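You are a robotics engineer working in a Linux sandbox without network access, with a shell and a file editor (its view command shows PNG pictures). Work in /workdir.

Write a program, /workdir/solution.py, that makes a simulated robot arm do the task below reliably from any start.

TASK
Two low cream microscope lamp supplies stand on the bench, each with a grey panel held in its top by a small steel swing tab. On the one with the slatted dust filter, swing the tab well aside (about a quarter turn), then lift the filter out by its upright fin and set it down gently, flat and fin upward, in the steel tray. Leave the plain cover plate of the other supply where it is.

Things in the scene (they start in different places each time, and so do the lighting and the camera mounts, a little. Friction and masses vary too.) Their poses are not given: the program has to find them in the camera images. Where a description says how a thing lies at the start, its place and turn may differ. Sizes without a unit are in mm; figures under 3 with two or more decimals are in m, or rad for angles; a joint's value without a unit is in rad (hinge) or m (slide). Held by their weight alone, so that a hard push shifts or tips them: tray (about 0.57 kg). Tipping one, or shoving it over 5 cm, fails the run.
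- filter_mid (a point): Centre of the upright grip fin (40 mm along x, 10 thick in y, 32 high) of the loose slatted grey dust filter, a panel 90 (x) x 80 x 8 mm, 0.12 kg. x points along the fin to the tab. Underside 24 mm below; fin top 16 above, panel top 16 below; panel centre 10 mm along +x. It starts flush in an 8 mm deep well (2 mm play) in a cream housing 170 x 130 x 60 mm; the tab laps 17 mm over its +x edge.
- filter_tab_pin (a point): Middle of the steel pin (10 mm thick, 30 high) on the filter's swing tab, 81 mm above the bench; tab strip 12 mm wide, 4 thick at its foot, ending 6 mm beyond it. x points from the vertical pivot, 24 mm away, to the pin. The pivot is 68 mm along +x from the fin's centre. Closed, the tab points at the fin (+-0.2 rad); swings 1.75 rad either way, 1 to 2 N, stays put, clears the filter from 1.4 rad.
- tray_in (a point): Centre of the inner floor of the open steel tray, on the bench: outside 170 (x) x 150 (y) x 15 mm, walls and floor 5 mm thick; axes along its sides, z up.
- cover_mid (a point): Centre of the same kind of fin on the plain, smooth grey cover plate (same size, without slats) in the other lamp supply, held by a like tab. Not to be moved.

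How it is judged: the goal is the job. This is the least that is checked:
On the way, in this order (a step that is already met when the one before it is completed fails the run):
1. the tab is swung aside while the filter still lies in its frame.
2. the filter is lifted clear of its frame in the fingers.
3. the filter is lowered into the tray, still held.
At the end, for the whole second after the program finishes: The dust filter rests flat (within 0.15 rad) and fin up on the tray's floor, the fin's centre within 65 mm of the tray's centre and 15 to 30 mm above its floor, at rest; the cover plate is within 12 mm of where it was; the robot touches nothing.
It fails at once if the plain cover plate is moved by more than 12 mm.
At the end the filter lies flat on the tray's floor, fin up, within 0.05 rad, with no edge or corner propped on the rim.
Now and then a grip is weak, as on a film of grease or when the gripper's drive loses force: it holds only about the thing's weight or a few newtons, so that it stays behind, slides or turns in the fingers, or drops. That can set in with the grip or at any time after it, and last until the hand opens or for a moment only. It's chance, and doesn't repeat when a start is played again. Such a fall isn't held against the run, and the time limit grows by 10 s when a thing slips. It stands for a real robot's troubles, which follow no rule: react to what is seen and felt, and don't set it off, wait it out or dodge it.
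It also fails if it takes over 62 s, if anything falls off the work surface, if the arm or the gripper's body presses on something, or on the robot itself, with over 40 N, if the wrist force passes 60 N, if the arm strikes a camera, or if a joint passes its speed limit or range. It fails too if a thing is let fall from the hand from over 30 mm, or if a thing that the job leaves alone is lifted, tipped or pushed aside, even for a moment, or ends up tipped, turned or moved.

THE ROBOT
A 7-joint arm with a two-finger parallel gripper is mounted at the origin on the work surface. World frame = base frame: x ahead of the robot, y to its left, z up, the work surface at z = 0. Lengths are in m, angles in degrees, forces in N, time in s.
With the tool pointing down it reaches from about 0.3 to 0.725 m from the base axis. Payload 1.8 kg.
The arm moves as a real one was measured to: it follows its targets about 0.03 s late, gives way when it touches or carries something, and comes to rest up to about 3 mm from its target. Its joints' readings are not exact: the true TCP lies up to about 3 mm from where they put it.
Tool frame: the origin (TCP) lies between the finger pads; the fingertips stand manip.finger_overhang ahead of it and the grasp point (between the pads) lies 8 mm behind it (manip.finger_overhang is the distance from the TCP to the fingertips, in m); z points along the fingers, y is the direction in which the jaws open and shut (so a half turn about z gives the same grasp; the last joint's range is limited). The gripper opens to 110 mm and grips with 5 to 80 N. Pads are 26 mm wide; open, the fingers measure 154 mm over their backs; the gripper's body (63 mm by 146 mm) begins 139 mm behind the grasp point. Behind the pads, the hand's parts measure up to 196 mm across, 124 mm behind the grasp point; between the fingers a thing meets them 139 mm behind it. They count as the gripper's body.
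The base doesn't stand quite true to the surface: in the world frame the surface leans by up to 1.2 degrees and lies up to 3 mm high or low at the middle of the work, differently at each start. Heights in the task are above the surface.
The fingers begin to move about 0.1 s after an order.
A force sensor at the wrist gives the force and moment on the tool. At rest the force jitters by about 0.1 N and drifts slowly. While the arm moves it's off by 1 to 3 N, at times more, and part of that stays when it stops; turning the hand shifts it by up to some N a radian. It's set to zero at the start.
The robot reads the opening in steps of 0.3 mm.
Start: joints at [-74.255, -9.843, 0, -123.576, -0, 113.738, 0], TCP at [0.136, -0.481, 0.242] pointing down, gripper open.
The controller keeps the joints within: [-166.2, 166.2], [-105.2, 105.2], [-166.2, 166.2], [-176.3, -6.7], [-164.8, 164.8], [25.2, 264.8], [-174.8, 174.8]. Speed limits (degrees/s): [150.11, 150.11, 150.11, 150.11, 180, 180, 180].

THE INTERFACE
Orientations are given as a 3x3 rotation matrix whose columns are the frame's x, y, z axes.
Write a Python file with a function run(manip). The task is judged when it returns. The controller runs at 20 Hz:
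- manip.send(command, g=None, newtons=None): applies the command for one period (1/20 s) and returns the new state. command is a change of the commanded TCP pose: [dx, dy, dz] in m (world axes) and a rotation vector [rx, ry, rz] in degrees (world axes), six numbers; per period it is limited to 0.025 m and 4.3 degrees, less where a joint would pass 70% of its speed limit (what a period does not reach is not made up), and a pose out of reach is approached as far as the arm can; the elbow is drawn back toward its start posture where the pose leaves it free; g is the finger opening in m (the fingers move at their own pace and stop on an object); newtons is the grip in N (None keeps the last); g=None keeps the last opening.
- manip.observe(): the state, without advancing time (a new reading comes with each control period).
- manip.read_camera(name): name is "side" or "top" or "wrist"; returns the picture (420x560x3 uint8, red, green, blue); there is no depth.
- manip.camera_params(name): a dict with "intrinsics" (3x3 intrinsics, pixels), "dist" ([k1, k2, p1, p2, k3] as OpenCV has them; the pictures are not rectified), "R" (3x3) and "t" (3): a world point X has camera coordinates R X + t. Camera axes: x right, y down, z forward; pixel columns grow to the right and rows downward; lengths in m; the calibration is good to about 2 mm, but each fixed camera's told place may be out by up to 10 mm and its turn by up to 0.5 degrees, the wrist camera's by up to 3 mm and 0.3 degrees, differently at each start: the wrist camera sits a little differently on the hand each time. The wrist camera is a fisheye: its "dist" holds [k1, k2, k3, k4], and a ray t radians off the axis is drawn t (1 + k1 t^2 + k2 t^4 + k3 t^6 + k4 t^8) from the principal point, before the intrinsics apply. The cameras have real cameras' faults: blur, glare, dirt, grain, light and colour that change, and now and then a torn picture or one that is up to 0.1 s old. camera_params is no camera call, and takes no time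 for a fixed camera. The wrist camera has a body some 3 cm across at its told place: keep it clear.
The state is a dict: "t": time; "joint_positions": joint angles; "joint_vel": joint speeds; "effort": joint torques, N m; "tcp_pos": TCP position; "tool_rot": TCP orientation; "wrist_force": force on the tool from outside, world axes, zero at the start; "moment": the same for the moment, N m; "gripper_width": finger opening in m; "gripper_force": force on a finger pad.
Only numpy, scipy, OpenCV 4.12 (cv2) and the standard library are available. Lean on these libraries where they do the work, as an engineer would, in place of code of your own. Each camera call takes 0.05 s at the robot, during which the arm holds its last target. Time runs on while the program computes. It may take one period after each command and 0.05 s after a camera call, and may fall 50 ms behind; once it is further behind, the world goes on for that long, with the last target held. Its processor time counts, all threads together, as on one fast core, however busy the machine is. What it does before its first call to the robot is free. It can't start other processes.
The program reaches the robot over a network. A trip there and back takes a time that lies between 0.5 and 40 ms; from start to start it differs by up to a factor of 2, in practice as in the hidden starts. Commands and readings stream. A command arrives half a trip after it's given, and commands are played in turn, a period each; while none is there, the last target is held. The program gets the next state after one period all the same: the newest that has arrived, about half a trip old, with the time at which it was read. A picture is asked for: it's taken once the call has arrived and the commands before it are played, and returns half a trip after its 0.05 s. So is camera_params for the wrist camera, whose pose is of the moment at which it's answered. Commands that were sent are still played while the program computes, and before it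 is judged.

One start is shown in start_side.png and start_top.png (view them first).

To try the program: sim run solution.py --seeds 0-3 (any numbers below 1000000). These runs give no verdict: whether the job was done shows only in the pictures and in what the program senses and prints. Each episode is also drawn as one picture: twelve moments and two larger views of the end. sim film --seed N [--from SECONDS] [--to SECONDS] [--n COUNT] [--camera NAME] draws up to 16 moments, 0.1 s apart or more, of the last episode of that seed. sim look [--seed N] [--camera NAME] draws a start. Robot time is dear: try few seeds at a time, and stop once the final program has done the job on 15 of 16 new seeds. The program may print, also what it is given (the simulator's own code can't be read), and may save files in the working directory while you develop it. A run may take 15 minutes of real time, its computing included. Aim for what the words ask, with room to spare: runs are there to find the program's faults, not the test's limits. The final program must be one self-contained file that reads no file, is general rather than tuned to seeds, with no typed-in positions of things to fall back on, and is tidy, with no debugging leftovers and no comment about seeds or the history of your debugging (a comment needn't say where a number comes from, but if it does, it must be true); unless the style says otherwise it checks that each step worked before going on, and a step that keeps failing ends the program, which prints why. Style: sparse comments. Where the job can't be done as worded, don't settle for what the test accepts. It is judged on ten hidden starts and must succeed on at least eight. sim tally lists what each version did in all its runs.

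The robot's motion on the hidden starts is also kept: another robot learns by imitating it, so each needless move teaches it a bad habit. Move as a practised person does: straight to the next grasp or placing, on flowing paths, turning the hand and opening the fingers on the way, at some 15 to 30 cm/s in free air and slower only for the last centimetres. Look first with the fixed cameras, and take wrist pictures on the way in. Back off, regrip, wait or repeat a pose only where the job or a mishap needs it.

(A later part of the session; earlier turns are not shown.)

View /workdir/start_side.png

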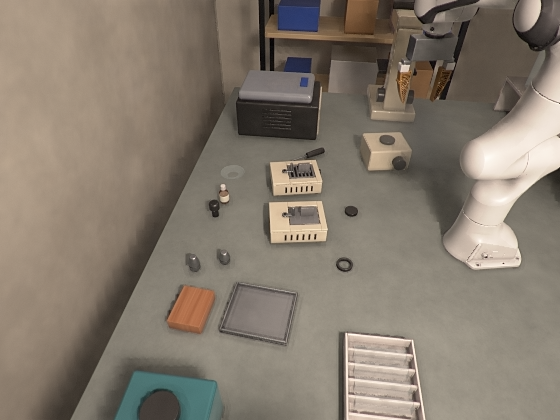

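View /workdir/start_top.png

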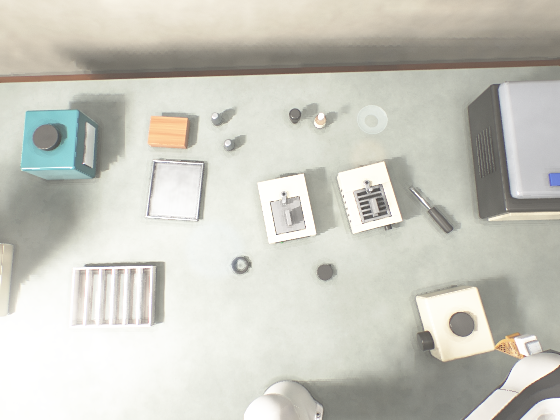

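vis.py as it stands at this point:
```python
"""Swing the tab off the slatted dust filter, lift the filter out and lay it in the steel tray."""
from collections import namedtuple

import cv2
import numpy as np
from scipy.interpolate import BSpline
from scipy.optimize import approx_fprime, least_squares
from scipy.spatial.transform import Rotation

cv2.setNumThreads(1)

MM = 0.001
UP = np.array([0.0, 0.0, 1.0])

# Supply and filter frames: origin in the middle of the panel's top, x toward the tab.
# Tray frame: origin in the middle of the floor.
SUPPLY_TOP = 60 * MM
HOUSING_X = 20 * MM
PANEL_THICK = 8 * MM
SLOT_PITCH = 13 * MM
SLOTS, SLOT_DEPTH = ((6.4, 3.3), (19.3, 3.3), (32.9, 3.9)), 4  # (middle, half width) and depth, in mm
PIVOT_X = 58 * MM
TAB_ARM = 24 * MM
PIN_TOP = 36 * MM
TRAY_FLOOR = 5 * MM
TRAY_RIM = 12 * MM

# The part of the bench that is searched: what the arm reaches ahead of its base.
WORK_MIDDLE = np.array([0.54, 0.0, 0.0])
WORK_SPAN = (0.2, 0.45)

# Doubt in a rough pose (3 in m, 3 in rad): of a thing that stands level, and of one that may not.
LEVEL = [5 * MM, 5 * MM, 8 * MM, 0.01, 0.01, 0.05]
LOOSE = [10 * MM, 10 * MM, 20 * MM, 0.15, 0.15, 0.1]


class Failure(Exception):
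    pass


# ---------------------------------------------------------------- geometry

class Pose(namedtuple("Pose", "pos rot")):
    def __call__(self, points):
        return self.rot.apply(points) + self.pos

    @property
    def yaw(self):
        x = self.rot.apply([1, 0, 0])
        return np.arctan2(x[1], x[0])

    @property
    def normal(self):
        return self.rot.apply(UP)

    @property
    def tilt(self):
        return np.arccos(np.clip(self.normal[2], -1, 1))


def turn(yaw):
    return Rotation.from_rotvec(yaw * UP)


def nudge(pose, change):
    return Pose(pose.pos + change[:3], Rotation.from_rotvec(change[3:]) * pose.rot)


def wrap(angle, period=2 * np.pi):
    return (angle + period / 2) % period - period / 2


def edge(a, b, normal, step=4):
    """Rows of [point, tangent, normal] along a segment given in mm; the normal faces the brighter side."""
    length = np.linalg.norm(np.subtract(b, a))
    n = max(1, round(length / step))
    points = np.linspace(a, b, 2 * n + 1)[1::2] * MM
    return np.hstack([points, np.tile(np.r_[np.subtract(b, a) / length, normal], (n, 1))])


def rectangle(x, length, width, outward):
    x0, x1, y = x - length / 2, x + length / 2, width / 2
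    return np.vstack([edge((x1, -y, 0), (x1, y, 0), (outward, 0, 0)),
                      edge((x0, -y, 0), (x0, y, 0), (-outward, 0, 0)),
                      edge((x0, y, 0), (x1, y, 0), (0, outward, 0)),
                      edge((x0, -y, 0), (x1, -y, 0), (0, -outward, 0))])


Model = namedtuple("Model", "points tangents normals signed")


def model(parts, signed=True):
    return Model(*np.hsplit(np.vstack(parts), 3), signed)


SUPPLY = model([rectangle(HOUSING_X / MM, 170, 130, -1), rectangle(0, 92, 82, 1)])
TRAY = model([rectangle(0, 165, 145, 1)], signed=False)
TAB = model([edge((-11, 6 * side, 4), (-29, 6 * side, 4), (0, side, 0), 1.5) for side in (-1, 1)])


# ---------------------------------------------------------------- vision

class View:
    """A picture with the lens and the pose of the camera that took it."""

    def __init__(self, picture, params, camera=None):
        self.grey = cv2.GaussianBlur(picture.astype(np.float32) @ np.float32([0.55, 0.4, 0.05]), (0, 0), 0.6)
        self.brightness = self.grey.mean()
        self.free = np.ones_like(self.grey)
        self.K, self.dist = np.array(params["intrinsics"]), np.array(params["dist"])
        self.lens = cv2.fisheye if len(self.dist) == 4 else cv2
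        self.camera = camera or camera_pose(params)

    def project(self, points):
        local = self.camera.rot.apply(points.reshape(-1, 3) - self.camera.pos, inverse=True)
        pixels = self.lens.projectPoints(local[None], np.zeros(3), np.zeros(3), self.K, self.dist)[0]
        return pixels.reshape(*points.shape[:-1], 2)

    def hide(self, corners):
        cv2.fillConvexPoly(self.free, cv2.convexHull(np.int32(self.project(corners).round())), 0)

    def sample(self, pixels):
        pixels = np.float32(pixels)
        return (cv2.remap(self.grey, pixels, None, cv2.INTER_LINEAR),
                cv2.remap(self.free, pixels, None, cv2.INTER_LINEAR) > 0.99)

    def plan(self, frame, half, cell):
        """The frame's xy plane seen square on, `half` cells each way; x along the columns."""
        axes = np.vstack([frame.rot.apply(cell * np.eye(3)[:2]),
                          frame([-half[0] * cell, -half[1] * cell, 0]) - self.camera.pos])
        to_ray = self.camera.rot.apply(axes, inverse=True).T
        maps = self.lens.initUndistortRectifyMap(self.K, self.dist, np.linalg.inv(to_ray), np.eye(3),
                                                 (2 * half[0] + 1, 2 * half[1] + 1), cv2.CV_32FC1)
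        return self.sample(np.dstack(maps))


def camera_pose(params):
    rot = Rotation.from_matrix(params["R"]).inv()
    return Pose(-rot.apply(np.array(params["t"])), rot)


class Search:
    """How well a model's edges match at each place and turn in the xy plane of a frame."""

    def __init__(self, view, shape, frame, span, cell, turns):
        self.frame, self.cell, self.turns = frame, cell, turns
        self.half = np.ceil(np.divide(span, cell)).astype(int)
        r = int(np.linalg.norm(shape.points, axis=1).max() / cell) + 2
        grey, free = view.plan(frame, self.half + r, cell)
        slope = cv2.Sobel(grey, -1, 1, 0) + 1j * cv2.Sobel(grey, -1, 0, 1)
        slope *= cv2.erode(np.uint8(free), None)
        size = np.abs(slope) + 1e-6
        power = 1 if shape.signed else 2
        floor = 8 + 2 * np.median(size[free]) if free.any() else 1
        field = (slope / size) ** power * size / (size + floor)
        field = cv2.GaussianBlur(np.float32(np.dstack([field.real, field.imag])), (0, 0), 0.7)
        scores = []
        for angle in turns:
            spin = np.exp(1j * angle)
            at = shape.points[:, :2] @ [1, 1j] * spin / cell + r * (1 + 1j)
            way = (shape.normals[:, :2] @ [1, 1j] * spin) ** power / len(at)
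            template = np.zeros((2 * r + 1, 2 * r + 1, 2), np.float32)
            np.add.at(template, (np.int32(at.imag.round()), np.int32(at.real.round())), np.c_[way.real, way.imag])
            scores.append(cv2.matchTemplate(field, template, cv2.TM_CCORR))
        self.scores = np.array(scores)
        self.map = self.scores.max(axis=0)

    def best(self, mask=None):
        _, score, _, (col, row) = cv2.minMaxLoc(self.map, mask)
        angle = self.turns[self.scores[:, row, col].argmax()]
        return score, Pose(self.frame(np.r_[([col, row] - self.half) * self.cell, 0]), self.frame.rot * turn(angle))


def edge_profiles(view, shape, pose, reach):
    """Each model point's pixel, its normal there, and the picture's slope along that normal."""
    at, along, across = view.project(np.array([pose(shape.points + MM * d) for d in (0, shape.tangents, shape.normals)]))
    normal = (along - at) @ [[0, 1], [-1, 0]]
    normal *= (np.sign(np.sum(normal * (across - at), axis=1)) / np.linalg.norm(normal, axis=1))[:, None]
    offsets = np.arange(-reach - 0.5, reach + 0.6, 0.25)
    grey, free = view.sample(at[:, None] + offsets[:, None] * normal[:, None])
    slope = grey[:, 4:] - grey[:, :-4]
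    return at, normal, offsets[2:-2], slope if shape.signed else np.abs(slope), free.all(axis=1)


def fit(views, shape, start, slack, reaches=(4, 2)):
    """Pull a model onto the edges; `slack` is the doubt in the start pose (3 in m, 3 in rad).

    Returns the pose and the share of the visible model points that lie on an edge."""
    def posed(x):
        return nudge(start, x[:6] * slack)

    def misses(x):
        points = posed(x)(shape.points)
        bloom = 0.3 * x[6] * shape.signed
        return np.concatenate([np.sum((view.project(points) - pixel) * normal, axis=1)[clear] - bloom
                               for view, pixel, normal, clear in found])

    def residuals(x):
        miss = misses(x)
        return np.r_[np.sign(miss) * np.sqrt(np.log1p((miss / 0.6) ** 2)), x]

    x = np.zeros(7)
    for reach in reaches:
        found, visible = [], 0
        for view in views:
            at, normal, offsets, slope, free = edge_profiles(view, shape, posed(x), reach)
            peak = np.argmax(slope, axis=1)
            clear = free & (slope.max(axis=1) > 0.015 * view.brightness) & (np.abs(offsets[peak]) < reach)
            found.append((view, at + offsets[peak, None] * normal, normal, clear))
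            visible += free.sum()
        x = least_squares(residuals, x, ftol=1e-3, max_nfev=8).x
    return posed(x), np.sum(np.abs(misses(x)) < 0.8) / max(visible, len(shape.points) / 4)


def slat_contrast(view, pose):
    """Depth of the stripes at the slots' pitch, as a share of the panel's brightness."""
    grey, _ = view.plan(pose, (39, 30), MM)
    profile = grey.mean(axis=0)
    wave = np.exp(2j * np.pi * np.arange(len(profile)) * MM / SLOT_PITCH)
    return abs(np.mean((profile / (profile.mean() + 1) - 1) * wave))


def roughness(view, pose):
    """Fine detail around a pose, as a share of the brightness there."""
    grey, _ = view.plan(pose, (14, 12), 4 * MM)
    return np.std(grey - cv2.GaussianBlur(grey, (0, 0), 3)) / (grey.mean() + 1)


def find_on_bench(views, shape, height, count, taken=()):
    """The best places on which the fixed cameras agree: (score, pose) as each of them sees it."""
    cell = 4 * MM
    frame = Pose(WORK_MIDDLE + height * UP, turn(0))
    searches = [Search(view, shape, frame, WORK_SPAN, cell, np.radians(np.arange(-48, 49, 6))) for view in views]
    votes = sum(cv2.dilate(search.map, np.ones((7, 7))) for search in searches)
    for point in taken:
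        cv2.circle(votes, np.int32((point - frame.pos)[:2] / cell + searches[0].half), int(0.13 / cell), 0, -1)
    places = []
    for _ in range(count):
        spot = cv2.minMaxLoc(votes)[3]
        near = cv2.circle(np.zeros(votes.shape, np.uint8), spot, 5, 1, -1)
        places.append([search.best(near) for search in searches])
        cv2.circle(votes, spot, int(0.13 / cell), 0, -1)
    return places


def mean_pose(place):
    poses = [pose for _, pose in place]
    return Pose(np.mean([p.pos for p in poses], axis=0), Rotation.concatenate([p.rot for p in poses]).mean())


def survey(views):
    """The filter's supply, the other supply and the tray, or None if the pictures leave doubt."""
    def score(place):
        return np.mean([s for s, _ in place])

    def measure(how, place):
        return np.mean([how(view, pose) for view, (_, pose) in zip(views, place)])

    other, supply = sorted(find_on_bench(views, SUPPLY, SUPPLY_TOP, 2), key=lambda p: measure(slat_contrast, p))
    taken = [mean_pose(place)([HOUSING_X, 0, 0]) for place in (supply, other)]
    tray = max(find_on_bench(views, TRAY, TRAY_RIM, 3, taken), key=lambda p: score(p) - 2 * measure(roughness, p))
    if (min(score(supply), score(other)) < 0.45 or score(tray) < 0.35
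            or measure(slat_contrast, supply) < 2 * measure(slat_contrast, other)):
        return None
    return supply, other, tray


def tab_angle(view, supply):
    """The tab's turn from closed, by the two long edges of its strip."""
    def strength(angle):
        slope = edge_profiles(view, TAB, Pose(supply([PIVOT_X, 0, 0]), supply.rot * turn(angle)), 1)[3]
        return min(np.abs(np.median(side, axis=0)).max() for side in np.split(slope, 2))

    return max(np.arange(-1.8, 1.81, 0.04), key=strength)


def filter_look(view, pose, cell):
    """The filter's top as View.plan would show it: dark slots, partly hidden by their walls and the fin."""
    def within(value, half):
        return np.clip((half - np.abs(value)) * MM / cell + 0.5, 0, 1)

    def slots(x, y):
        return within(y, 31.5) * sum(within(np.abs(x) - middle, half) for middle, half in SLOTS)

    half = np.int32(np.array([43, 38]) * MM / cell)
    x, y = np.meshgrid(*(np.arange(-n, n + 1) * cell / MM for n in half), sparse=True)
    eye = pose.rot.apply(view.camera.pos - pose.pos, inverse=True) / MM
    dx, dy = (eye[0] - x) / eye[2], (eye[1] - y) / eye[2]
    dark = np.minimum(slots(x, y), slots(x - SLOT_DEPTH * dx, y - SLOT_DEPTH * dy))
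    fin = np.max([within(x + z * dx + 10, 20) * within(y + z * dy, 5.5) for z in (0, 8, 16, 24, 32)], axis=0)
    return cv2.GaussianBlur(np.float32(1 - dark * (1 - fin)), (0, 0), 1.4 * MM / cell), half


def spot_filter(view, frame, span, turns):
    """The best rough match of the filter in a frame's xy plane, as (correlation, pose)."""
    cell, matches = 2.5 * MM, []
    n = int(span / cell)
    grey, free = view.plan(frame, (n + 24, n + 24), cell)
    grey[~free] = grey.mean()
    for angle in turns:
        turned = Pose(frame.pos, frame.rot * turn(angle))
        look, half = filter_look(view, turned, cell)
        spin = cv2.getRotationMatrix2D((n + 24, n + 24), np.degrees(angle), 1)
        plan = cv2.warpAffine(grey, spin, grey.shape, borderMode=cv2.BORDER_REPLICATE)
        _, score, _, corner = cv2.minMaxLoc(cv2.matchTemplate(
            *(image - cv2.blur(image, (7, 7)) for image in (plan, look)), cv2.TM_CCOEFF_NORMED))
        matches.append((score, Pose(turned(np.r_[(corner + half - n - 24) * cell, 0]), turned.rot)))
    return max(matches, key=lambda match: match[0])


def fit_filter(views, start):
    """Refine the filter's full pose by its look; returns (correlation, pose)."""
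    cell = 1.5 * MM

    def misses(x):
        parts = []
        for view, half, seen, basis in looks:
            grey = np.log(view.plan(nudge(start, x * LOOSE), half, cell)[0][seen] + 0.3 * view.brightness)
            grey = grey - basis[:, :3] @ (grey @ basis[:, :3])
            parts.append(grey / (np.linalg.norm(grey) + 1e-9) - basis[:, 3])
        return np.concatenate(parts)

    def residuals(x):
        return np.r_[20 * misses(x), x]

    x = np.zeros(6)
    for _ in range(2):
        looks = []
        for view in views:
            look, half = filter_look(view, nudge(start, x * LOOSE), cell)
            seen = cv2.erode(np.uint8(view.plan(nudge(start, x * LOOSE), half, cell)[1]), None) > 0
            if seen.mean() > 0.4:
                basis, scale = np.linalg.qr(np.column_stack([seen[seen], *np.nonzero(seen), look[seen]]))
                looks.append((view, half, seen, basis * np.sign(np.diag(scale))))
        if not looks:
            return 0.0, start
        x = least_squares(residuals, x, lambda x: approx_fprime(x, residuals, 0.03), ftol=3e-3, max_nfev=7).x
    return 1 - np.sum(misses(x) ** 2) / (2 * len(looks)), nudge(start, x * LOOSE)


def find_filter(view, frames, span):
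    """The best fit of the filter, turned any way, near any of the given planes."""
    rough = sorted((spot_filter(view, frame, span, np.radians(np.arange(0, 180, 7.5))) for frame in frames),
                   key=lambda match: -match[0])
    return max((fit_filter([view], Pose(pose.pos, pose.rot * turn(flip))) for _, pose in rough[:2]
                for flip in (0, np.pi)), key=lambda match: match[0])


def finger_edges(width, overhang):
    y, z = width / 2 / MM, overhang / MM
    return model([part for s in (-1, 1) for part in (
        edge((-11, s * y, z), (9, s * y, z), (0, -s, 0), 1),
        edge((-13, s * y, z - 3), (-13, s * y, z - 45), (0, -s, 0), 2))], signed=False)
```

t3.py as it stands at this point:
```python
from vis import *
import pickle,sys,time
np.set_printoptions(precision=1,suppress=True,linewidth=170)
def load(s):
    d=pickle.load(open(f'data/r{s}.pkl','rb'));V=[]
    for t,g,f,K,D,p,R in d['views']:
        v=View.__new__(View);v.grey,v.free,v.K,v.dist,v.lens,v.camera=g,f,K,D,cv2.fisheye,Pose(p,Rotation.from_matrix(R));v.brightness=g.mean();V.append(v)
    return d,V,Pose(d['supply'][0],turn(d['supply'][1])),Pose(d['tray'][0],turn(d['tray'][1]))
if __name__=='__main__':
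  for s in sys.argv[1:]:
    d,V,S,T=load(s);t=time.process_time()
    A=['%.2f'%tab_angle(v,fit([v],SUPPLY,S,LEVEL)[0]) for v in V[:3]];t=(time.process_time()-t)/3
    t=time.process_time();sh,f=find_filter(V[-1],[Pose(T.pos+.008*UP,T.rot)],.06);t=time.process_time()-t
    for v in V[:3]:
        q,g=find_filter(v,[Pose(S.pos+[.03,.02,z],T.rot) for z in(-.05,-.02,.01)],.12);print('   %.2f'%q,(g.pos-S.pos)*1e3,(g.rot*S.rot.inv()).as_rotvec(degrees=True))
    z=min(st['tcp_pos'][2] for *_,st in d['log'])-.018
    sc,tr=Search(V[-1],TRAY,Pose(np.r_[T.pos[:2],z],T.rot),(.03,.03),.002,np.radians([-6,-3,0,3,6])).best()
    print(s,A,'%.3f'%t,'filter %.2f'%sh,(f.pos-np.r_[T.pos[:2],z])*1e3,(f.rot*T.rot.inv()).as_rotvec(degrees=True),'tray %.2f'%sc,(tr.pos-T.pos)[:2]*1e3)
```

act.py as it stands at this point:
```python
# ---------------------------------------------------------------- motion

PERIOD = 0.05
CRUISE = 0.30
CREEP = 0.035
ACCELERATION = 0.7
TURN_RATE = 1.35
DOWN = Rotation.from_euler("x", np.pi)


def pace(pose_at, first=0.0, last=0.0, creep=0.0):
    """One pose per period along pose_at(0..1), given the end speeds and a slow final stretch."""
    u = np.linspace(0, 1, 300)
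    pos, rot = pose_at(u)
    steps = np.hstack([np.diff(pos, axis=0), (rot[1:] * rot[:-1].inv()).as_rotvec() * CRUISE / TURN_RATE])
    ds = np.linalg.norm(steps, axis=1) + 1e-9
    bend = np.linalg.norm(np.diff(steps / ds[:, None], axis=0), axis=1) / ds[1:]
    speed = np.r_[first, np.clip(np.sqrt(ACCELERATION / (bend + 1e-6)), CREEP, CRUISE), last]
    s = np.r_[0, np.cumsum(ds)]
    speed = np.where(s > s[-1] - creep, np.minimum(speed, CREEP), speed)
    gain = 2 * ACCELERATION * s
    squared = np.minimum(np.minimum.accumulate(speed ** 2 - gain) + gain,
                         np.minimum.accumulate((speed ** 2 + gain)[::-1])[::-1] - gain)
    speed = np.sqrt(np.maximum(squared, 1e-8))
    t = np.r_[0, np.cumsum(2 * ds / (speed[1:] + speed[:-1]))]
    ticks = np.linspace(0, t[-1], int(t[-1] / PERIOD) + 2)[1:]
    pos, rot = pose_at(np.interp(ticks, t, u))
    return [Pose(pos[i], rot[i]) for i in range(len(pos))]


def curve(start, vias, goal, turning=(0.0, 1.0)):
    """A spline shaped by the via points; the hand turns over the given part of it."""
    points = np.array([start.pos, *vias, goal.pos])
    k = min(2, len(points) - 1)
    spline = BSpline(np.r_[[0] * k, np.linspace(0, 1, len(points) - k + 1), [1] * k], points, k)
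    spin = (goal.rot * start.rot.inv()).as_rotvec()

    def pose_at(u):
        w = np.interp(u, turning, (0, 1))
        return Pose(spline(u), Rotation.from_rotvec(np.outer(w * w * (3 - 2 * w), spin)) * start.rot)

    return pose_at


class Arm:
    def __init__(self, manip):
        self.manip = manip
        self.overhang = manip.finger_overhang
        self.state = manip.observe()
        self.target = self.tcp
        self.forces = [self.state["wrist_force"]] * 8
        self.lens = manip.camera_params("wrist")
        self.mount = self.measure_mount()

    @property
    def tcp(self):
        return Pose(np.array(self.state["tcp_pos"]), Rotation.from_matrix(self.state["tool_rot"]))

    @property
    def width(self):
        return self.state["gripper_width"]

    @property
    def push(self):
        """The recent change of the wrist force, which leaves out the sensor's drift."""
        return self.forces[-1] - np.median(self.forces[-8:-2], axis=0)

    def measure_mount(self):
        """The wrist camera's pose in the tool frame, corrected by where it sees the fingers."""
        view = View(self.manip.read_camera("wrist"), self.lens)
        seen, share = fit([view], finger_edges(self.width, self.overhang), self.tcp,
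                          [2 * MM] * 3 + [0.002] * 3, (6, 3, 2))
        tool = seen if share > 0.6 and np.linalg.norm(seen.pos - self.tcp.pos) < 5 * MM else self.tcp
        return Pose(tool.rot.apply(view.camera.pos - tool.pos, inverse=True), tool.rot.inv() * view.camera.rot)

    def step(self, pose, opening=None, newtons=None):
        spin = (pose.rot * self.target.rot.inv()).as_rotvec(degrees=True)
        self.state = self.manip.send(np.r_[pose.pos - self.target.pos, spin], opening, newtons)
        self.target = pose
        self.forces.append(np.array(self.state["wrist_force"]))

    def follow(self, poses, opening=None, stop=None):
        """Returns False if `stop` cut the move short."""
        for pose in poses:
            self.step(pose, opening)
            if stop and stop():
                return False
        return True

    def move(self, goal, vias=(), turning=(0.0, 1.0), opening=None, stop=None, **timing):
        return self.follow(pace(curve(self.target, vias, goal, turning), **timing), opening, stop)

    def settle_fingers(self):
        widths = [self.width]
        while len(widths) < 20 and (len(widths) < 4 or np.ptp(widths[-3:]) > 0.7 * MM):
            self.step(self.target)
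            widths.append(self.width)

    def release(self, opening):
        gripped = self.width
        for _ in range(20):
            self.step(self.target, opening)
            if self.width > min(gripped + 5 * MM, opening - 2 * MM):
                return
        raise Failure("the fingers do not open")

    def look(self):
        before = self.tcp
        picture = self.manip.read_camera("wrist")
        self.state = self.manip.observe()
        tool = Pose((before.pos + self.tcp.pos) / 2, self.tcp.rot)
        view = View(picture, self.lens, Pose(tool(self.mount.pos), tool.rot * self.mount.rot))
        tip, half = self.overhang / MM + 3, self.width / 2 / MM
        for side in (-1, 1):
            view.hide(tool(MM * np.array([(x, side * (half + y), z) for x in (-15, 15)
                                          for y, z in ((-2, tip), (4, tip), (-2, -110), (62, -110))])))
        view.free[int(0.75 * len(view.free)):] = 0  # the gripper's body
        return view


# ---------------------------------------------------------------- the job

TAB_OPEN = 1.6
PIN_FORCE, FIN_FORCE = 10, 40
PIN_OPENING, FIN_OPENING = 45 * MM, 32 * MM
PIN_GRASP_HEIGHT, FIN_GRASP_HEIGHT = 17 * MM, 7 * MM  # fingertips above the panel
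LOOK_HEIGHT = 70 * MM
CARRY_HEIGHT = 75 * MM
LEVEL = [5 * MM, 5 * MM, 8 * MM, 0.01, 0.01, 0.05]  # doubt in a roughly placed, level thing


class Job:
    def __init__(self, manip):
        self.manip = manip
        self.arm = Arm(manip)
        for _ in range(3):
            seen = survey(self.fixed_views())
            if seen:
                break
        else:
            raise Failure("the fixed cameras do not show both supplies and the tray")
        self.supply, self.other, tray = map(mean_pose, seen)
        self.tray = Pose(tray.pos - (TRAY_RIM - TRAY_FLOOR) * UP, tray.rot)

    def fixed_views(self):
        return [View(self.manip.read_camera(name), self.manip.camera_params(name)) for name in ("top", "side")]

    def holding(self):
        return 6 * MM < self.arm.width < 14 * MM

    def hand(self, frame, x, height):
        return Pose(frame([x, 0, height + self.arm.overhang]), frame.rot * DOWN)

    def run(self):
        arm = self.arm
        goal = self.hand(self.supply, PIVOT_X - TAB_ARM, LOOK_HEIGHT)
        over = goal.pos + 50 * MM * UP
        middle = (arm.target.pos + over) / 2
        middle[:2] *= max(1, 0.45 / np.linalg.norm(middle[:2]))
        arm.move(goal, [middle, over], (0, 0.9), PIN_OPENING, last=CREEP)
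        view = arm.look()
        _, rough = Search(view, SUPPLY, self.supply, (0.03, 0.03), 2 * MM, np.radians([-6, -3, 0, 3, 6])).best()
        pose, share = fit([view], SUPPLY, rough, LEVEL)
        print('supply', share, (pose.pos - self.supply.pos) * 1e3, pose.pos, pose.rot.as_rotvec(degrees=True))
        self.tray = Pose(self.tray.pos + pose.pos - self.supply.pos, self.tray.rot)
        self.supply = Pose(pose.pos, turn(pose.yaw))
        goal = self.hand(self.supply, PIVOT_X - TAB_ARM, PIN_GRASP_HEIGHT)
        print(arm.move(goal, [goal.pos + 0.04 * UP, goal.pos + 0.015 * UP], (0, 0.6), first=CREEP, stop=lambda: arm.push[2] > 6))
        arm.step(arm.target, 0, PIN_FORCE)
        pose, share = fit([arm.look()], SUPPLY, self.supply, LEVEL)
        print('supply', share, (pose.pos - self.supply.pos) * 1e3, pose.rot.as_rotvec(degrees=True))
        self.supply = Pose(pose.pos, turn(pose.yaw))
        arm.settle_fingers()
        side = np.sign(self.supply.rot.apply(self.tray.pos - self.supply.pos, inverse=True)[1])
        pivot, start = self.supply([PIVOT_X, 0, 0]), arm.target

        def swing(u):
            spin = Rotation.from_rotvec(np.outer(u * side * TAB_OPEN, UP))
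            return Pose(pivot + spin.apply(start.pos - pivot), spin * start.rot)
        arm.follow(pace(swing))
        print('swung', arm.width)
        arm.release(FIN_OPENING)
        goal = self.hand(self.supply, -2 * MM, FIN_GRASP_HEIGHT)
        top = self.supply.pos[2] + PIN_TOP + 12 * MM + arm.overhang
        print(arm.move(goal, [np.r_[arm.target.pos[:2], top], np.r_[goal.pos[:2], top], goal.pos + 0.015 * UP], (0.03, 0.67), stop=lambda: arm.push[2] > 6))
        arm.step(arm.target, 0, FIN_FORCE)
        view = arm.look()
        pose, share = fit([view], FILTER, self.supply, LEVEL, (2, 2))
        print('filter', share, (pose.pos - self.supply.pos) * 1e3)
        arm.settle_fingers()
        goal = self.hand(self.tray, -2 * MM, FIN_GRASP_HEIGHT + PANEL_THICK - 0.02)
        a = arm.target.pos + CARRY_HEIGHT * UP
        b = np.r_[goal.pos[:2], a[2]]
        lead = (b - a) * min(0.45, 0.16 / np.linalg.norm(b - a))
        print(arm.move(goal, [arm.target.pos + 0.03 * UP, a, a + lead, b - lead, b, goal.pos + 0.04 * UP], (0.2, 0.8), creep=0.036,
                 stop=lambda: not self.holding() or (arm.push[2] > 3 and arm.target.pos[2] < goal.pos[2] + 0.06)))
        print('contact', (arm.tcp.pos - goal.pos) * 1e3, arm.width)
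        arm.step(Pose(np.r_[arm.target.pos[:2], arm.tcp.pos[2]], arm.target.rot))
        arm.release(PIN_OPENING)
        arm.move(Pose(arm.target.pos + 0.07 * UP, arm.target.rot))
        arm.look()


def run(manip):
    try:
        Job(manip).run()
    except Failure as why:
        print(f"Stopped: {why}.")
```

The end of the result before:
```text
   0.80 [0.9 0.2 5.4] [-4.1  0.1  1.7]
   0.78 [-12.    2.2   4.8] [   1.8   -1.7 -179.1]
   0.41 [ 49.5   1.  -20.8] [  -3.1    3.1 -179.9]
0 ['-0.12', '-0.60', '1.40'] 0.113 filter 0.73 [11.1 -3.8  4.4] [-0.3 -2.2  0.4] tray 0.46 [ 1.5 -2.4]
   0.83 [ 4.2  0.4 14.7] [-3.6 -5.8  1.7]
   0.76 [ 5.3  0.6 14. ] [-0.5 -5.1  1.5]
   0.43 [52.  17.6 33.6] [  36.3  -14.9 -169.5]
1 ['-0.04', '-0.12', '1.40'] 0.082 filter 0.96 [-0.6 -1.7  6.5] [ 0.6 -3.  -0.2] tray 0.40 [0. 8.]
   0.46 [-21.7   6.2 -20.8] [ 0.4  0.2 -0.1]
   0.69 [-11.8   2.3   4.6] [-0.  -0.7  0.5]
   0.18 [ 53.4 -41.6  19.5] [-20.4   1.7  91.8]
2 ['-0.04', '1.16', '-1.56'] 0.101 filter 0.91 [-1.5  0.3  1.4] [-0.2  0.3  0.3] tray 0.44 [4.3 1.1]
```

```bash
cd /workdir; cat > t5.py <<'E'
from t3 import *
L=[]
for s in '012':
    d,V,S,T=load(s)
    L.append((V[0],fit([V[0]],SUPPLY,S,LEVEL)[0]))
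    q,f=fit_filter([V[-1]],Pose(T.pos+.01*UP,T.rot));L.append((V[-1],f));print(q,(f.pos-T.pos)*1e3)
def up(g): return cv2.resize(cv2.normalize(g,None,0,255,cv2.NORM_MINMAX).astype('u1'),(300,265),interpolation=cv2.INTER_CUBIC)
O=[]
for v,p in L:
    l,h=filter_look(v,p,.0005);g,f=v.plan(p,h,.0005);O.append(np.vstack([up(g),up(l),up(g*f)]))
cv2.imwrite('m.png',np.hstack(O))
E
python3 t5.py
```

View /workdir/m.png

```text
0.8908390061704187 [-2.3 -1.  17.2]
0.9621104733919202 [-0.3 -1.7 14.5]
0.9113920826039265 [-1.3  0.2  4.4]
```

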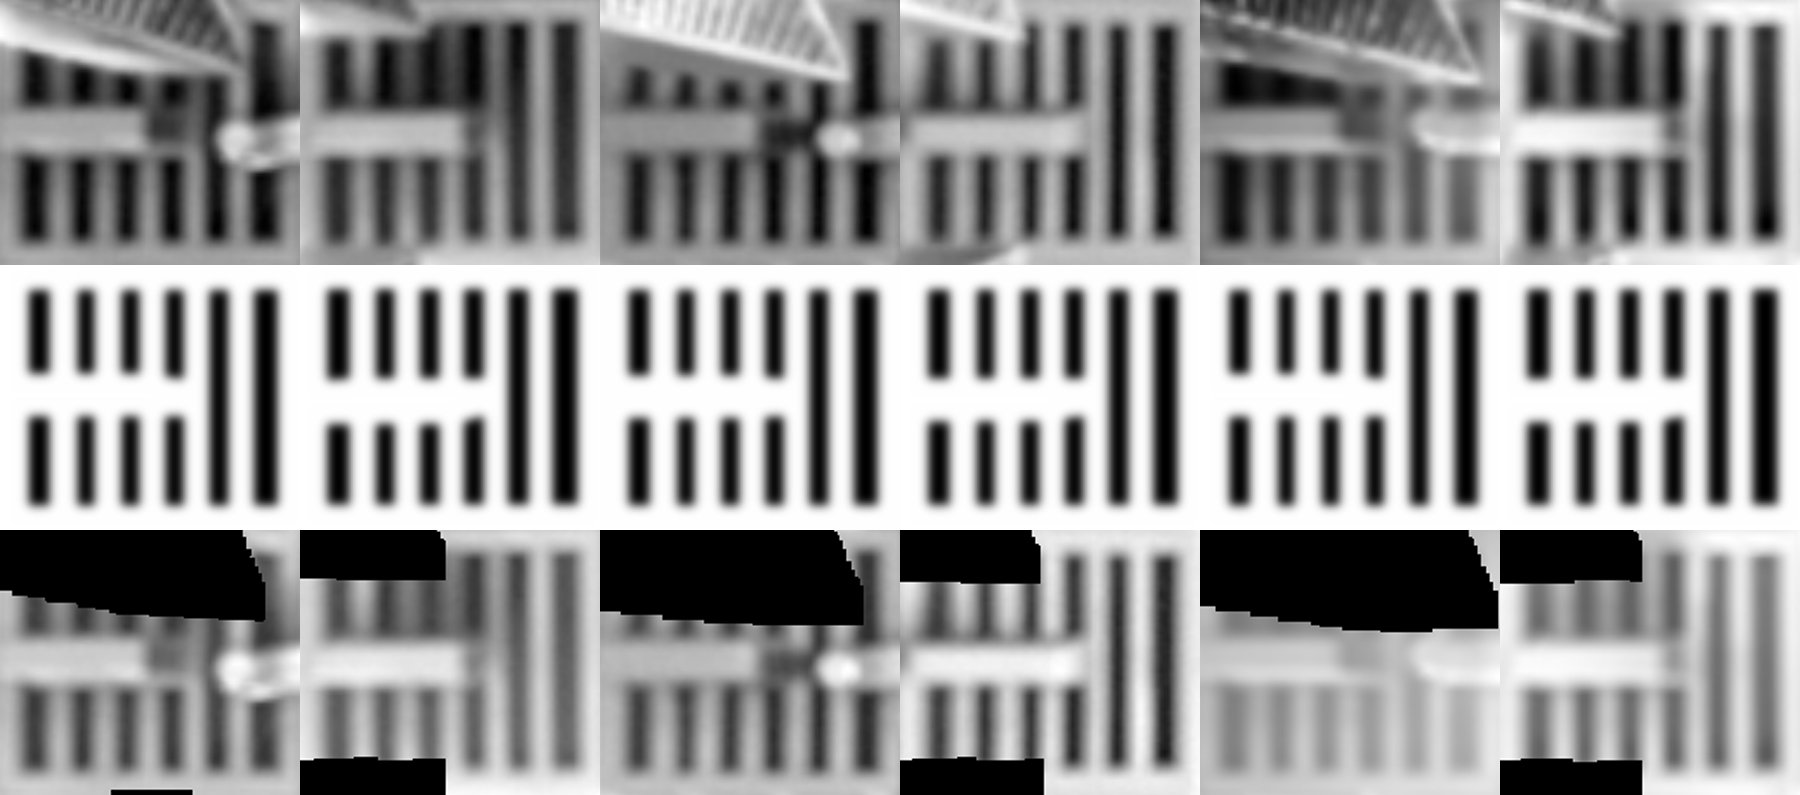

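```bash
cd /workdir; python3 - <<'E'
s=open('vis.py').read()
a=s.index('def tab_angle');b=s.index('def filter_look')
tabline=[l for l in s.splitlines() if l.startswith('TAB = model')][0]
open('tabdev.py','w').write('from vis import *\n'+tabline+'\n'+s[a:b].replace('np.arange(-1.8, 1.81, 0.04)','np.r_[-1.9:-1.1:.02,1.1:1.9:.02]'))
s=(s[:a]+s[b:]).replace(tabline+'\n','')
s=s.replace('''"""The filter's top as View.plan would show it: dark slots, partly hidden by their walls and the fin."""''','''"""The filter's top as View.plan would show it, and where that is sure (the fin's flanks may be any shade)."""''')
s=s.replace('''    fin = np.max([within(x + z * dx + 10, 20) * within(y + z * dy, 5.5) for z in (0, 8, 16, 24, 32)], axis=0)
    return cv2.GaussianBlur(np.float32(1 - dark * (1 - fin)), (0, 0), 1.4 * MM / cell), half
''','''    layers = [within(x + z * dx + 10, 20) * within(y + z * dy, 5.5) for z in (0, 8, 16, 24, 32)]
    fin = np.max(layers, axis=0)
    look = cv2.GaussianBlur(np.float32(1 - dark * (1 - fin)), (0, 0), 1.5 * MM / cell)
    return look, fin - layers[-1] < 0.6, half


def detail(image, seen, cell):
    """An image less its mean over one slot pitch, and zero where it isn't seen."""
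    weight, size = np.float32(seen), (round(SLOT_PITCH / cell),) * 2
    return weight * (image - cv2.blur(image * weight, size) / (cv2.blur(weight, size) + 1e-6))
''')
a=s.index('def spot_filter');b=s.index('def finger_edges')
s=s[:a]+'''def spot_filter(view, frame, span):
    """The best rough match of the filter in a frame's xy plane, as (correlation, pose)."""
    cell, matches = 2.5 * MM, []
    n = int((span + 60 * MM) / cell)
    plan = detail(*view.plan(frame, (n, n), cell), cell)
    plan = np.tanh(plan / (0.15 * view.brightness))
    for angle in np.arange(0, 180, 7.5):
        turned = Pose(frame.pos, frame.rot * turn(np.radians(angle)))
        look, sure, half = filter_look(view, turned, cell)
        image = cv2.warpAffine(plan, cv2.getRotationMatrix2D((n, n), angle, 1), plan.shape)
        _, score, _, corner = cv2.minMaxLoc(cv2.matchTemplate(image, detail(look, sure, cell), cv2.TM_CCORR_NORMED))
        matches.append((score, Pose(turned(np.r_[(corner + half - n) * cell, 0]), turned.rot)))
    return best(matches)


def fit_filter(views, start):
    """Refine the filter's full pose by its look; returns (correlation, pose)."""
    cell = 1.5 * MM

    def pattern(image, seen):
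        values = detail(image, seen, cell)[seen].astype(float)
        return values / (np.linalg.norm(values) + 1e-9)

    def misses(x):
        pose = nudge(start, x * LOOSE)
        return np.concatenate([pattern(np.log(view.plan(pose, half, cell)[0] + 0.3 * view.brightness), seen) - wanted
                               for view, half, seen, wanted in looks])

    def residuals(x):
        return np.r_[20 * misses(x), x]

    x = np.zeros(6)
    for _ in range(2):
        looks = []
        for view in views:
            look, sure, half = filter_look(view, nudge(start, x * LOOSE), cell)
            seen = sure & (cv2.erode(np.uint8(view.plan(nudge(start, x * LOOSE), half, cell)[1]), None) > 0)
            if seen.mean() > 0.45:
                looks.append((view, half, seen, pattern(look, seen)))
        if not looks:
            return 0.0, start
        x = least_squares(residuals, x, lambda at: approx_fprime(at, residuals, 0.03), ftol=3e-3, max_nfev=7).x
    return 1 - np.sum(misses(x) ** 2) / (2 * len(looks)), nudge(start, x * LOOSE)


def resolve_filter(views, pose):
    """The best fit among the poses that look alike: half a turn round, or one slot along."""
    return best(fit_filter(views, Pose(pose([slots * SLOT_PITCH, 0, 0]), pose.rot * turn(flip)))
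                for slots in (-1, 0, 1) for flip in (0, np.pi))


def find_filter(view, near, span):
    """The filter around a point on the bench, lying flat or leaning, low or on top of something."""
    flat = [Pose(near + z * MM * UP, turn(0)) for z in (10, 40, 68, 100)]
    leaning = [Pose(near + z * MM * UP, Rotation.from_rotvec(turn(way).apply([lean, 0, 0])))
               for z, lean in ((35, 0.55), (40, 0.9), (85, 0.5)) for way in np.arange(8) * np.pi / 4]
    matches = []
    for frames in (flat, leaning):
        rough = sorted((spot_filter(view, frame, span) for frame in frames), key=lambda match: -match[0])
        _, pose = best(fit_filter([view], pose) for _, pose in rough[:2 + len(frames) // 8])
        matches.append(resolve_filter([view], pose))
        if matches[-1][0] > 0.8:
            break
    return best(matches)


'''+s[b:]
s=s.replace('def camera_pose','''def best(matches):
    return max(matches, key=lambda match: match[0])


def camera_pose''')
open('vis.py','w').write(s)

s=open('act.py').read()
s=s.replace("CREEP = 0.035\nACCELERATION = 0.7","SLOW = 0.04\nTOUCH = 0.02\nACCELERATION = 0.55")
s=s.replace('''def pace(pose_at, first=0.0, last=0.0, creep=0.0):
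    """One pose per period along pose_at(0..1), given the end speeds and a slow final stretch."""''','''def pace(pose_at, first=0.0, last=0.0, arrive=CRUISE, stretch=0.0):
    """One pose per period along pose_at(0..1), easing to the speed `arrive` for the final `stretch`."""''')
s=s.replace("1e-6)), CREEP, CRUISE)","1e-6)), SLOW, CRUISE)")
s=s.replace("np.where(s > s[-1] - creep, np.minimum(speed, CREEP), speed)","np.minimum(speed, arrive + 4 * np.maximum(0, s[-1] - stretch - s))")
s=s.replace("        self.forces = [self","        self.velocity = np.zeros(3)\n        self.forces = [self")
s=s.replace("        self.target = pose\n","        self.velocity = (pose.pos - self.target.pos) / PERIOD\n        self.target = pose\n")
s=s.replace('''    def settle_fingers(self):
''','''    def brake(self):
        velocity = self.velocity
        for share in np.linspace(1, 0, int(np.linalg.norm(velocity) / 0.06) + 2)[1:]:
            self.step(Pose(self.target.pos + share * velocity * PERIOD, self.target.rot))

    def ease_off(self, rise=0.0):
        """After a touch, aim at the height the hand has really reached."""
        self.step(Pose(np.r_[self.target.pos[:2], self.tcp.pos[2] + rise], self.target.rot))

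    def settle_fingers(self):
''')
s=s[:s.index('# ---------------------------------------------------------------- the job')]+'''# ---------------------------------------------------------------- the job

TAB_OPEN, TAB_CLEAR = 1.68, 1.5
PIN_FORCE, FIN_FORCE = 15, 30
PIN_OPENING, FIN_OPENING, VIEW_OPENING, FULL_OPENING = 45 * MM, 32 * MM, 60 * MM, 110 * MM
# Heights of the fingertips above a panel's top.
FIN_HEIGHT, PIN_HEIGHT, CLEAR_HEIGHT, LOOK_HEIGHT, CARRY_HEIGHT = 7 * MM, 17 * MM, 49 * MM, 70 * MM, 85 * MM
GRASP_X = -2 * MM  # on the fin, above the centre of mass
BENCH_SLOPE = 0.021
MAX_LEAN = 0.6
SEEN = 0.55  # least correlation that counts as the filter
SMALL_TURNS = np.radians([-6, -3, 0, 3, 6])


class Job:
    def __init__(self, manip):
        self.manip = manip
        self.arm = Arm(manip)
        for _ in range(3):
            places = survey(self.fixed_views())
            if places:
                break
        else:
            raise Failure("the fixed cameras do not show both supplies and the tray")
        self.supply, tray = places
        self.tray = Pose(tray.pos - (TRAY_RIM - TRAY_FLOOR) * UP, tray.rot)
        # The tab goes away from the tray, out of the filter's way.
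        self.side = np.copysign(1, self.supply.local(self.tray.pos)[1])

    def run(self):
        self.approach()
        self.open_tab(0.0)
        panel = self.supply
        reached = self.hop(self.hand(panel, GRASP_X, FIN_HEIGHT), FIN_OPENING)
        for attempt in range(5):
            if attempt:
                panel = self.find_again()
                reached = self.descend(self.fin_grasp(panel, FIN_HEIGHT), FIN_OPENING)
            if not (reached and self.grip_fin()):
                trouble = "the fingers missed the fin"
            else:
                trouble = self.carry(panel) or self.leave_and_check()
            if not trouble:
                print("Done: the filter lies in the tray.")
                return
            print(f"At {self.arm.state['t']:.1f} s {trouble}.")
        raise Failure(f"{trouble}, and this was the last of five tries")

    def fixed_views(self):
        return [View(self.manip.read_camera(name), self.manip.camera_params(name)) for name in ("top", "side")]

    def holding(self):
        return 4.5 * MM < self.arm.width < 12 * MM

    def bumped(self):
        return self.arm.push[2] > 7 or np.linalg.norm(self.arm.push) > 12

    def hand(self, frame, x, height):
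        return Pose(frame([x, 0, height + self.arm.overhang]), frame.rot * DOWN)

    def easiest(self, hand, period):
        """Of the hand poses `period` apart about the fingers, the nearest that the last joint allows."""
        def cost(rot):
            twist = wrap(Pose(hand.pos, rot).yaw - np.arctan2(hand.pos[1], hand.pos[0]))
            return (rot * self.arm.target.rot.inv()).magnitude() + 10 * (abs(twist) > 2.1)

        return Pose(hand.pos, min((hand.rot * turn(a) for a in np.arange(0, 2 * np.pi, period)), key=cost))

    def fin_grasp(self, panel, height):
        """The hand on or over the fin, leaning with the filter as far as is safe."""
        axis = np.cross(panel.normal, UP)
        righting = Rotation.from_rotvec(axis / (np.linalg.norm(axis) + 1e-9) * max(0, panel.tilt - MAX_LEAN))
        grip = Pose(panel([GRASP_X, 0, 20 * MM]), righting * panel.rot)
        return self.easiest(self.hand(grip, 0, height - 20 * MM), np.pi)

    def approach(self):
        """Fly in over the tab and fix the supply's pose with the wrist camera."""
        arm = self.arm
        goal = self.hand(self.supply, PIVOT_X - TAB_ARM, LOOK_HEIGHT)
        over = goal.pos + 50 * MM * UP
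        middle = (arm.target.pos + over) / 2
        middle[:2] *= max(1, 0.45 / np.linalg.norm(middle[:2]))  # keep away from the base
        arm.move(goal, [middle, over], (0, 0.9), PIN_OPENING, last=SLOW, arrive=SLOW)
        for _ in range(4):
            view = arm.look()
            _, rough = Search(view, SUPPLY, self.supply, (0.035, 0.035), 2 * MM, SMALL_TURNS).best()
            share, pose = fit(view, SUPPLY, rough, LEVEL)
            if share > 0.5 and slat_contrast(view, pose) > 0.012:
                # The fixed cameras are off by about as much at the tray.
                self.tray = Pose(self.tray.pos + pose.pos - self.supply.pos, self.tray.rot)
                self.supply = Pose(pose.pos, turn(pose.yaw))
                return
        raise Failure("the wrist camera does not show the supply with the slatted filter")

    def arrive(self, goal, vias, turning, opening, first=0.0):
        """Move onto a grasp, stopping at a touch; True if the pads are deep enough."""
        if self.arm.move(goal, vias, turning, opening, self.bumped, first=first, arrive=SLOW):
            return True
        short = np.linalg.norm(self.arm.tcp.pos - goal.pos)
        self.arm.ease_off(3 * MM)
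        return short < 12 * MM

    def descend(self, goal, opening, first=0.0):
        return self.arrive(goal, [goal([0, 0, -40 * MM]), goal([0, 0, -20 * MM])], (0, 0.5), opening, first)

    def hop(self, goal, opening):
        """Up over the pin and the fin, turning on the way, and down onto the next grasp."""
        top = self.supply.pos[2] + CLEAR_HEIGHT + self.arm.overhang
        vias = [np.r_[self.arm.target.pos[:2], top], np.r_[goal.pos[:2], top], goal.pos + 15 * MM * UP]
        return self.arrive(goal, vias, (0.03, 0.67), opening)

    def open_tab(self, angle):
        """Pinch the pin, which stands `angle` from closed, and turn with it about the pivot."""
        arm = self.arm
        for _ in range(3):
            tab = Pose(self.supply([PIVOT_X, 0, 0]), self.supply.rot * turn(self.side * angle))
            goal = self.hand(tab, -TAB_ARM, PIN_HEIGHT)
            above = arm.target.pos[2] > goal.pos[2] + 45 * MM
            if not (self.descend(goal, PIN_OPENING, SLOW) if above else self.hop(goal, FIN_OPENING)):
                self.refine_supply()
                continue
            arm.step(arm.target, 0, PIN_FORCE)
            self.refine_supply()
            arm.settle_fingers()
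            if self.holding():
                arm.follow(pace(arc(arm.target, self.supply([PIVOT_X, 0, 0]), self.side * (TAB_OPEN - angle))),
                           stop=lambda: not self.holding() or np.linalg.norm(arm.push[:2]) > 9)
                x, y, _ = self.supply.local(arm.tcp.pos)
                angle = np.arctan2(-self.side * y, PIVOT_X - x) - max(0, arm.width - 8 * MM) / 2 / TAB_ARM
            swung = self.holding() and angle > TAB_CLEAR
            arm.release(FIN_OPENING)
            if swung:
                return
            print(f"At {arm.state['t']:.1f} s the tab is not surely aside.")
        raise Failure("the tab would not swing aside")

    def refine_supply(self):
        share, pose = fit(self.arm.look(), SUPPLY, self.supply, LEVEL)
        if share > 0.65:
            self.tray = Pose(self.tray.pos + (pose.pos - self.supply.pos) * UP, self.tray.rot)
            self.supply = Pose(pose.pos, turn(pose.yaw))

    def grip_fin(self):
        self.arm.step(self.arm.target, 0, FIN_FORCE)
        self.arm.settle_fingers()
        return self.holding()

    def carry(self, panel):
        """Lift the filter, take it to the tray and lower it until it touches; returns what went wrong."""
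        arm, start = self.arm, self.arm.target
        # The jaws square the fin between them, but any lean about their axis stays.
        normal = start.rot.apply(panel.normal, inverse=True)
        lean = np.clip(np.arctan2(normal[0], -normal[2]), -MAX_LEAN, MAX_LEAN)
        distance = np.linalg.norm((self.tray.pos - start.pos)[:2])
        doubt = 3 * MM + BENCH_SLOPE * np.linalg.norm(self.tray.pos - self.supply.pos)
        rest = self.easiest(self.hand(self.tray, 0, PANEL_THICK + FIN_HEIGHT), np.pi / 2)
        goal = Pose(rest.pos - (doubt + 8 * MM) * UP, rest.rot * Rotation.from_euler("y", lean))

        top = start.pos[2] + 45 * MM
        if distance > 0.1:
            top = max(top, self.supply.pos[2] + CARRY_HEIGHT + arm.overhang)
        up, over = np.r_[start.pos[:2], top], np.r_[goal.pos[:2], top]
        lead = (over - up) * min(0.45, 0.16 / (distance + 1e-6))
        vias = [start.pos + 30 * MM * UP, up, up + lead, over - lead, over, rest.pos + 15 * MM * UP]

        def lost():
            return arm.width < 3 * MM

        def snagged():
            return arm.velocity[2] > 0 and arm.push[2] < -12

        def landed():
            near = arm.target.pos[2] < rest.pos[2] + doubt + 3 * MM
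            return arm.velocity[2] < -TOUCH / 2 and arm.push[2] > (2.5 if near else 6)

        untouched = arm.move(goal, vias, (0.25, 0.8), stop=lambda: lost() or snagged() or landed(),
                             arrive=TOUCH, stretch=2 * doubt + 4 * MM)
        if lost():
            arm.brake()
            return "the filter slipped out of the fingers"
        if snagged():
            arm.move(start, stop=lambda: arm.tcp.pos[2] < start.pos[2] + MM, arrive=TOUCH)
            arm.release(FIN_OPENING)
            if np.linalg.norm(self.supply.local(panel.pos)[:2]) < 5 * MM:
                self.open_tab(1.3)
            return "the filter caught on something"
        arm.ease_off()
        if untouched:
            print("No touch was felt down to the lowest the tray's floor can lie.")
        return None

    def leave_and_check(self):
        """Let go, rise, and see that the filter lies flat inside the rim; returns what went wrong."""
        arm = self.arm
        arm.release(VIEW_OPENING)
        let_go = arm.target
        guess = Pose(let_go([0, 0, FIN_HEIGHT + arm.overhang]), turn(let_go.yaw))
        arm.move(Pose(let_go.pos + 75 * MM * UP, guess.rot * DOWN), turning=(0.4, 1))
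        corners = MM * np.array([(x, y, 0) for x in (-45, 45) for y in (-40, 40)])
        for attempt in range(3):
            view = arm.look()
            score, panel = fit_filter([view], guess)
            if score < 0.75 or attempt:
                score, panel = best([(score, panel), resolve_filter([view], spot_filter(view, guess, 0.04)[1])])
            match, rim = Search(view, TRAY, Pose(np.r_[self.tray.pos[:2], guess.pos[2]], self.tray.rot),
                                (0.025, 0.025), 2.5 * MM, SMALL_TURNS).best()
            if match > 0.25:
                self.tray = Pose(np.r_[rim.pos[:2], self.tray.pos[2]], rim.rot)
            inside = np.all(np.abs(self.tray.local(panel(corners))[:, :2]) < (78 * MM, 68 * MM))
            if score > SEEN and inside and panel.tilt < 0.3:
                return None
        return "the filter is not seen lying flat in the tray"

    def hover(self, goal, opening):
        """Rise clear of things and go to a pose to look from."""
        arm = self.arm
        if np.linalg.norm(arm.tcp.pos - arm.target.pos) > 8 * MM and not arm.velocity.any():
            arm.target = arm.tcp
        rise = np.r_[arm.target.pos[:2], max(arm.target.pos[2], goal.pos[2]) + 2 * MM]
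        arm.move(goal, [rise], (0.25, 1), opening, arrive=SLOW)
        arm.step(goal)
        return arm.look()

    def find_again(self):
        """Find the filter after a mishap, and end up above its fin."""
        arm = self.arm
        bench = self.supply.pos[2] - SUPPLY_TOP
        near = np.r_[arm.target.pos[:2], bench]
        height = (SUPPLY_TOP + CARRY_HEIGHT + 20 * MM + arm.overhang) * UP
        if arm.target.pos[2] < (near + height)[2] - 40 * MM:
            arm.release(FIN_OPENING)
            arm.move(Pose(arm.target([0, 0, -35 * MM]), arm.target.rot))
        for attempt in range(3):
            if attempt:
                _, seen = find_filter(self.fixed_views()[-attempt], np.r_[arm.target.pos[:2], bench], 0.2)
                near = np.r_[seen.pos[:2], bench]
            view = self.hover(Pose(near + height, turn(arm.target.yaw) * DOWN), FULL_OPENING)
            score, panel = find_filter(view, near, 0.13)
            if score > SEEN:
                above = self.fin_grasp(panel, LOOK_HEIGHT)
                score, panel = resolve_filter([view, self.hover(above, VIEW_OPENING)], panel)
                if score > SEEN:
                    return panel
        raise Failure("the filter is nowhere to be seen with its fin in reach")


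def run(manip):
    try:
        Job(manip).run()
    except Failure as why:
        print(f"Stopped: {why}.")
'''
s=s.replace('class Arm:','''def arc(start, pivot, angle):
    def pose_at(u):
        spin = Rotation.from_rotvec(np.outer(u * angle, UP))
        return Pose(pivot + spin.apply(start.pos - pivot), spin * start.rot)

    return pose_at


class Arm:''')
s=s.replace("seen, share = fit([view], finger","share, seen = fit(view, finger")
open('act.py','w').write(s)

s=open('vis.py').read()
a=s.index('def edge_profiles');b=s.index('def slat_contrast')
s=s[:a]+s[a:s.index('def fit(')]+'''def fit(view, shape, start, slack, reaches=(4, 2)):
    """Pull a model onto the picture's edges; returns (share of its visible points on an edge, pose)."""
    def posed(x):
        return nudge(start, x[:6] * slack)

    def misses(x):
        bloom = 0.3 * x[6] * shape.signed  # bright areas spread a little
        return np.sum((view.project(posed(x)(shape.points)) - found) * normal, axis=1)[clear] - bloom

    def residuals(x):
        miss = misses(x)
        return np.r_[np.sign(miss) * np.sqrt(np.log1p((miss / 0.6) ** 2)), x]

    x = np.zeros(7)
    for reach in reaches:
        at, normal, offsets, slope, free = edge_profiles(view, shape, posed(x), reach)
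        peak = offsets[np.argmax(slope, axis=1)]
        found = at + peak[:, None] * normal
        clear = free & (slope.max(axis=1) > 0.015 * view.brightness) & (np.abs(peak) < reach)
        x = least_squares(residuals, x, ftol=1e-3, max_nfev=8).x
    return np.sum(np.abs(misses(x)) < 0.8) / max(free.sum(), len(free) / 4), posed(x)


'''+s[b:]
s=s.replace('''    @property
    def yaw''','''    def local(self, points):
        return self.rot.apply(points - self.pos, inverse=True)

    @property
    def yaw''')
s=s.replace("self.camera.rot.apply(points.reshape(-1, 3) - self.camera.pos, inverse=True)","self.camera.local(points.reshape(-1, 3))")
s=s.replace("pose.rot.apply(view.camera.pos - pose.pos, inverse=True)","pose.local(view.camera.pos)")
s=s.replace("    return supply, other, tray","    return mean_pose(supply), mean_pose(tray)").replace("The filter's supply, the other supply and the tray,","The poses of the filter's supply and of the tray,")
s=s.replace("PIN_TOP = 36 * MM\n","")
open('vis.py','w').write(s)
s=open('act.py').read().replace("tool.rot.apply(view.camera.pos - tool.pos, inverse=True)","tool.local(view.camera.pos)");open('act.py','w').write(s)

t=open('t3.py').read()
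t=t[:t.index("if __name__")].replace('from vis','from tabdev')+'''if __name__=='__main__':
  for s in sys.argv[1:]:
    d,V,S,T=load(s)
    z=min(st['tcp_pos'][2] for *_,st in d['log'])-.018
    print(s,'tab %.2f'%tab_angle(V[2],fit(V[2],SUPPLY,S,LEVEL)[1]),'slat %.3f'%slat_contrast(V[0],S))
    for v,P in((V[0],S),(V[-1],Pose(np.r_[T.pos[:2],z],T.rot))):
        t=time.process_time();q,g=find_filter(v,np.r_[P.pos[:2]+.03,0],.13)
        print('   %.2f'%q,(g.pos-P.pos)*1e3,(g.rot*P.rot.inv()).as_rotvec(degrees=True),'%.2fs'%(time.process_time()-t))
'''
open('t3.py','w').write(t)
E
OMP_NUM_THREADS=1 python3 t3.py 0 1 2
```

```text
0 tab 1.38 slat 0.102
   0.89 [ 1.8 -0.1  8.3] [-1.6 -2.1  0.3] 0.40s
   0.96 [-2.1 -1.3  2.9] [ 1.9  0.6 -0.1] 0.39s
1 tab 1.42 slat 0.108
   0.90 [ 3.3  0.6 12.3] [ 0.2 -4.2  0.1] 0.40s
   0.96 [-1.1 -1.9  4. ] [ 0.1 -0.9  0. ] 0.32s
2 tab -1.54 slat 0.027
   0.87 [ -6.   19.  -24.9] [ 11.5 -90.8 140.7] 1.59s
   0.96 [-1.3  0.1  2. ] [0.9 1.  0.1] 0.38s
```

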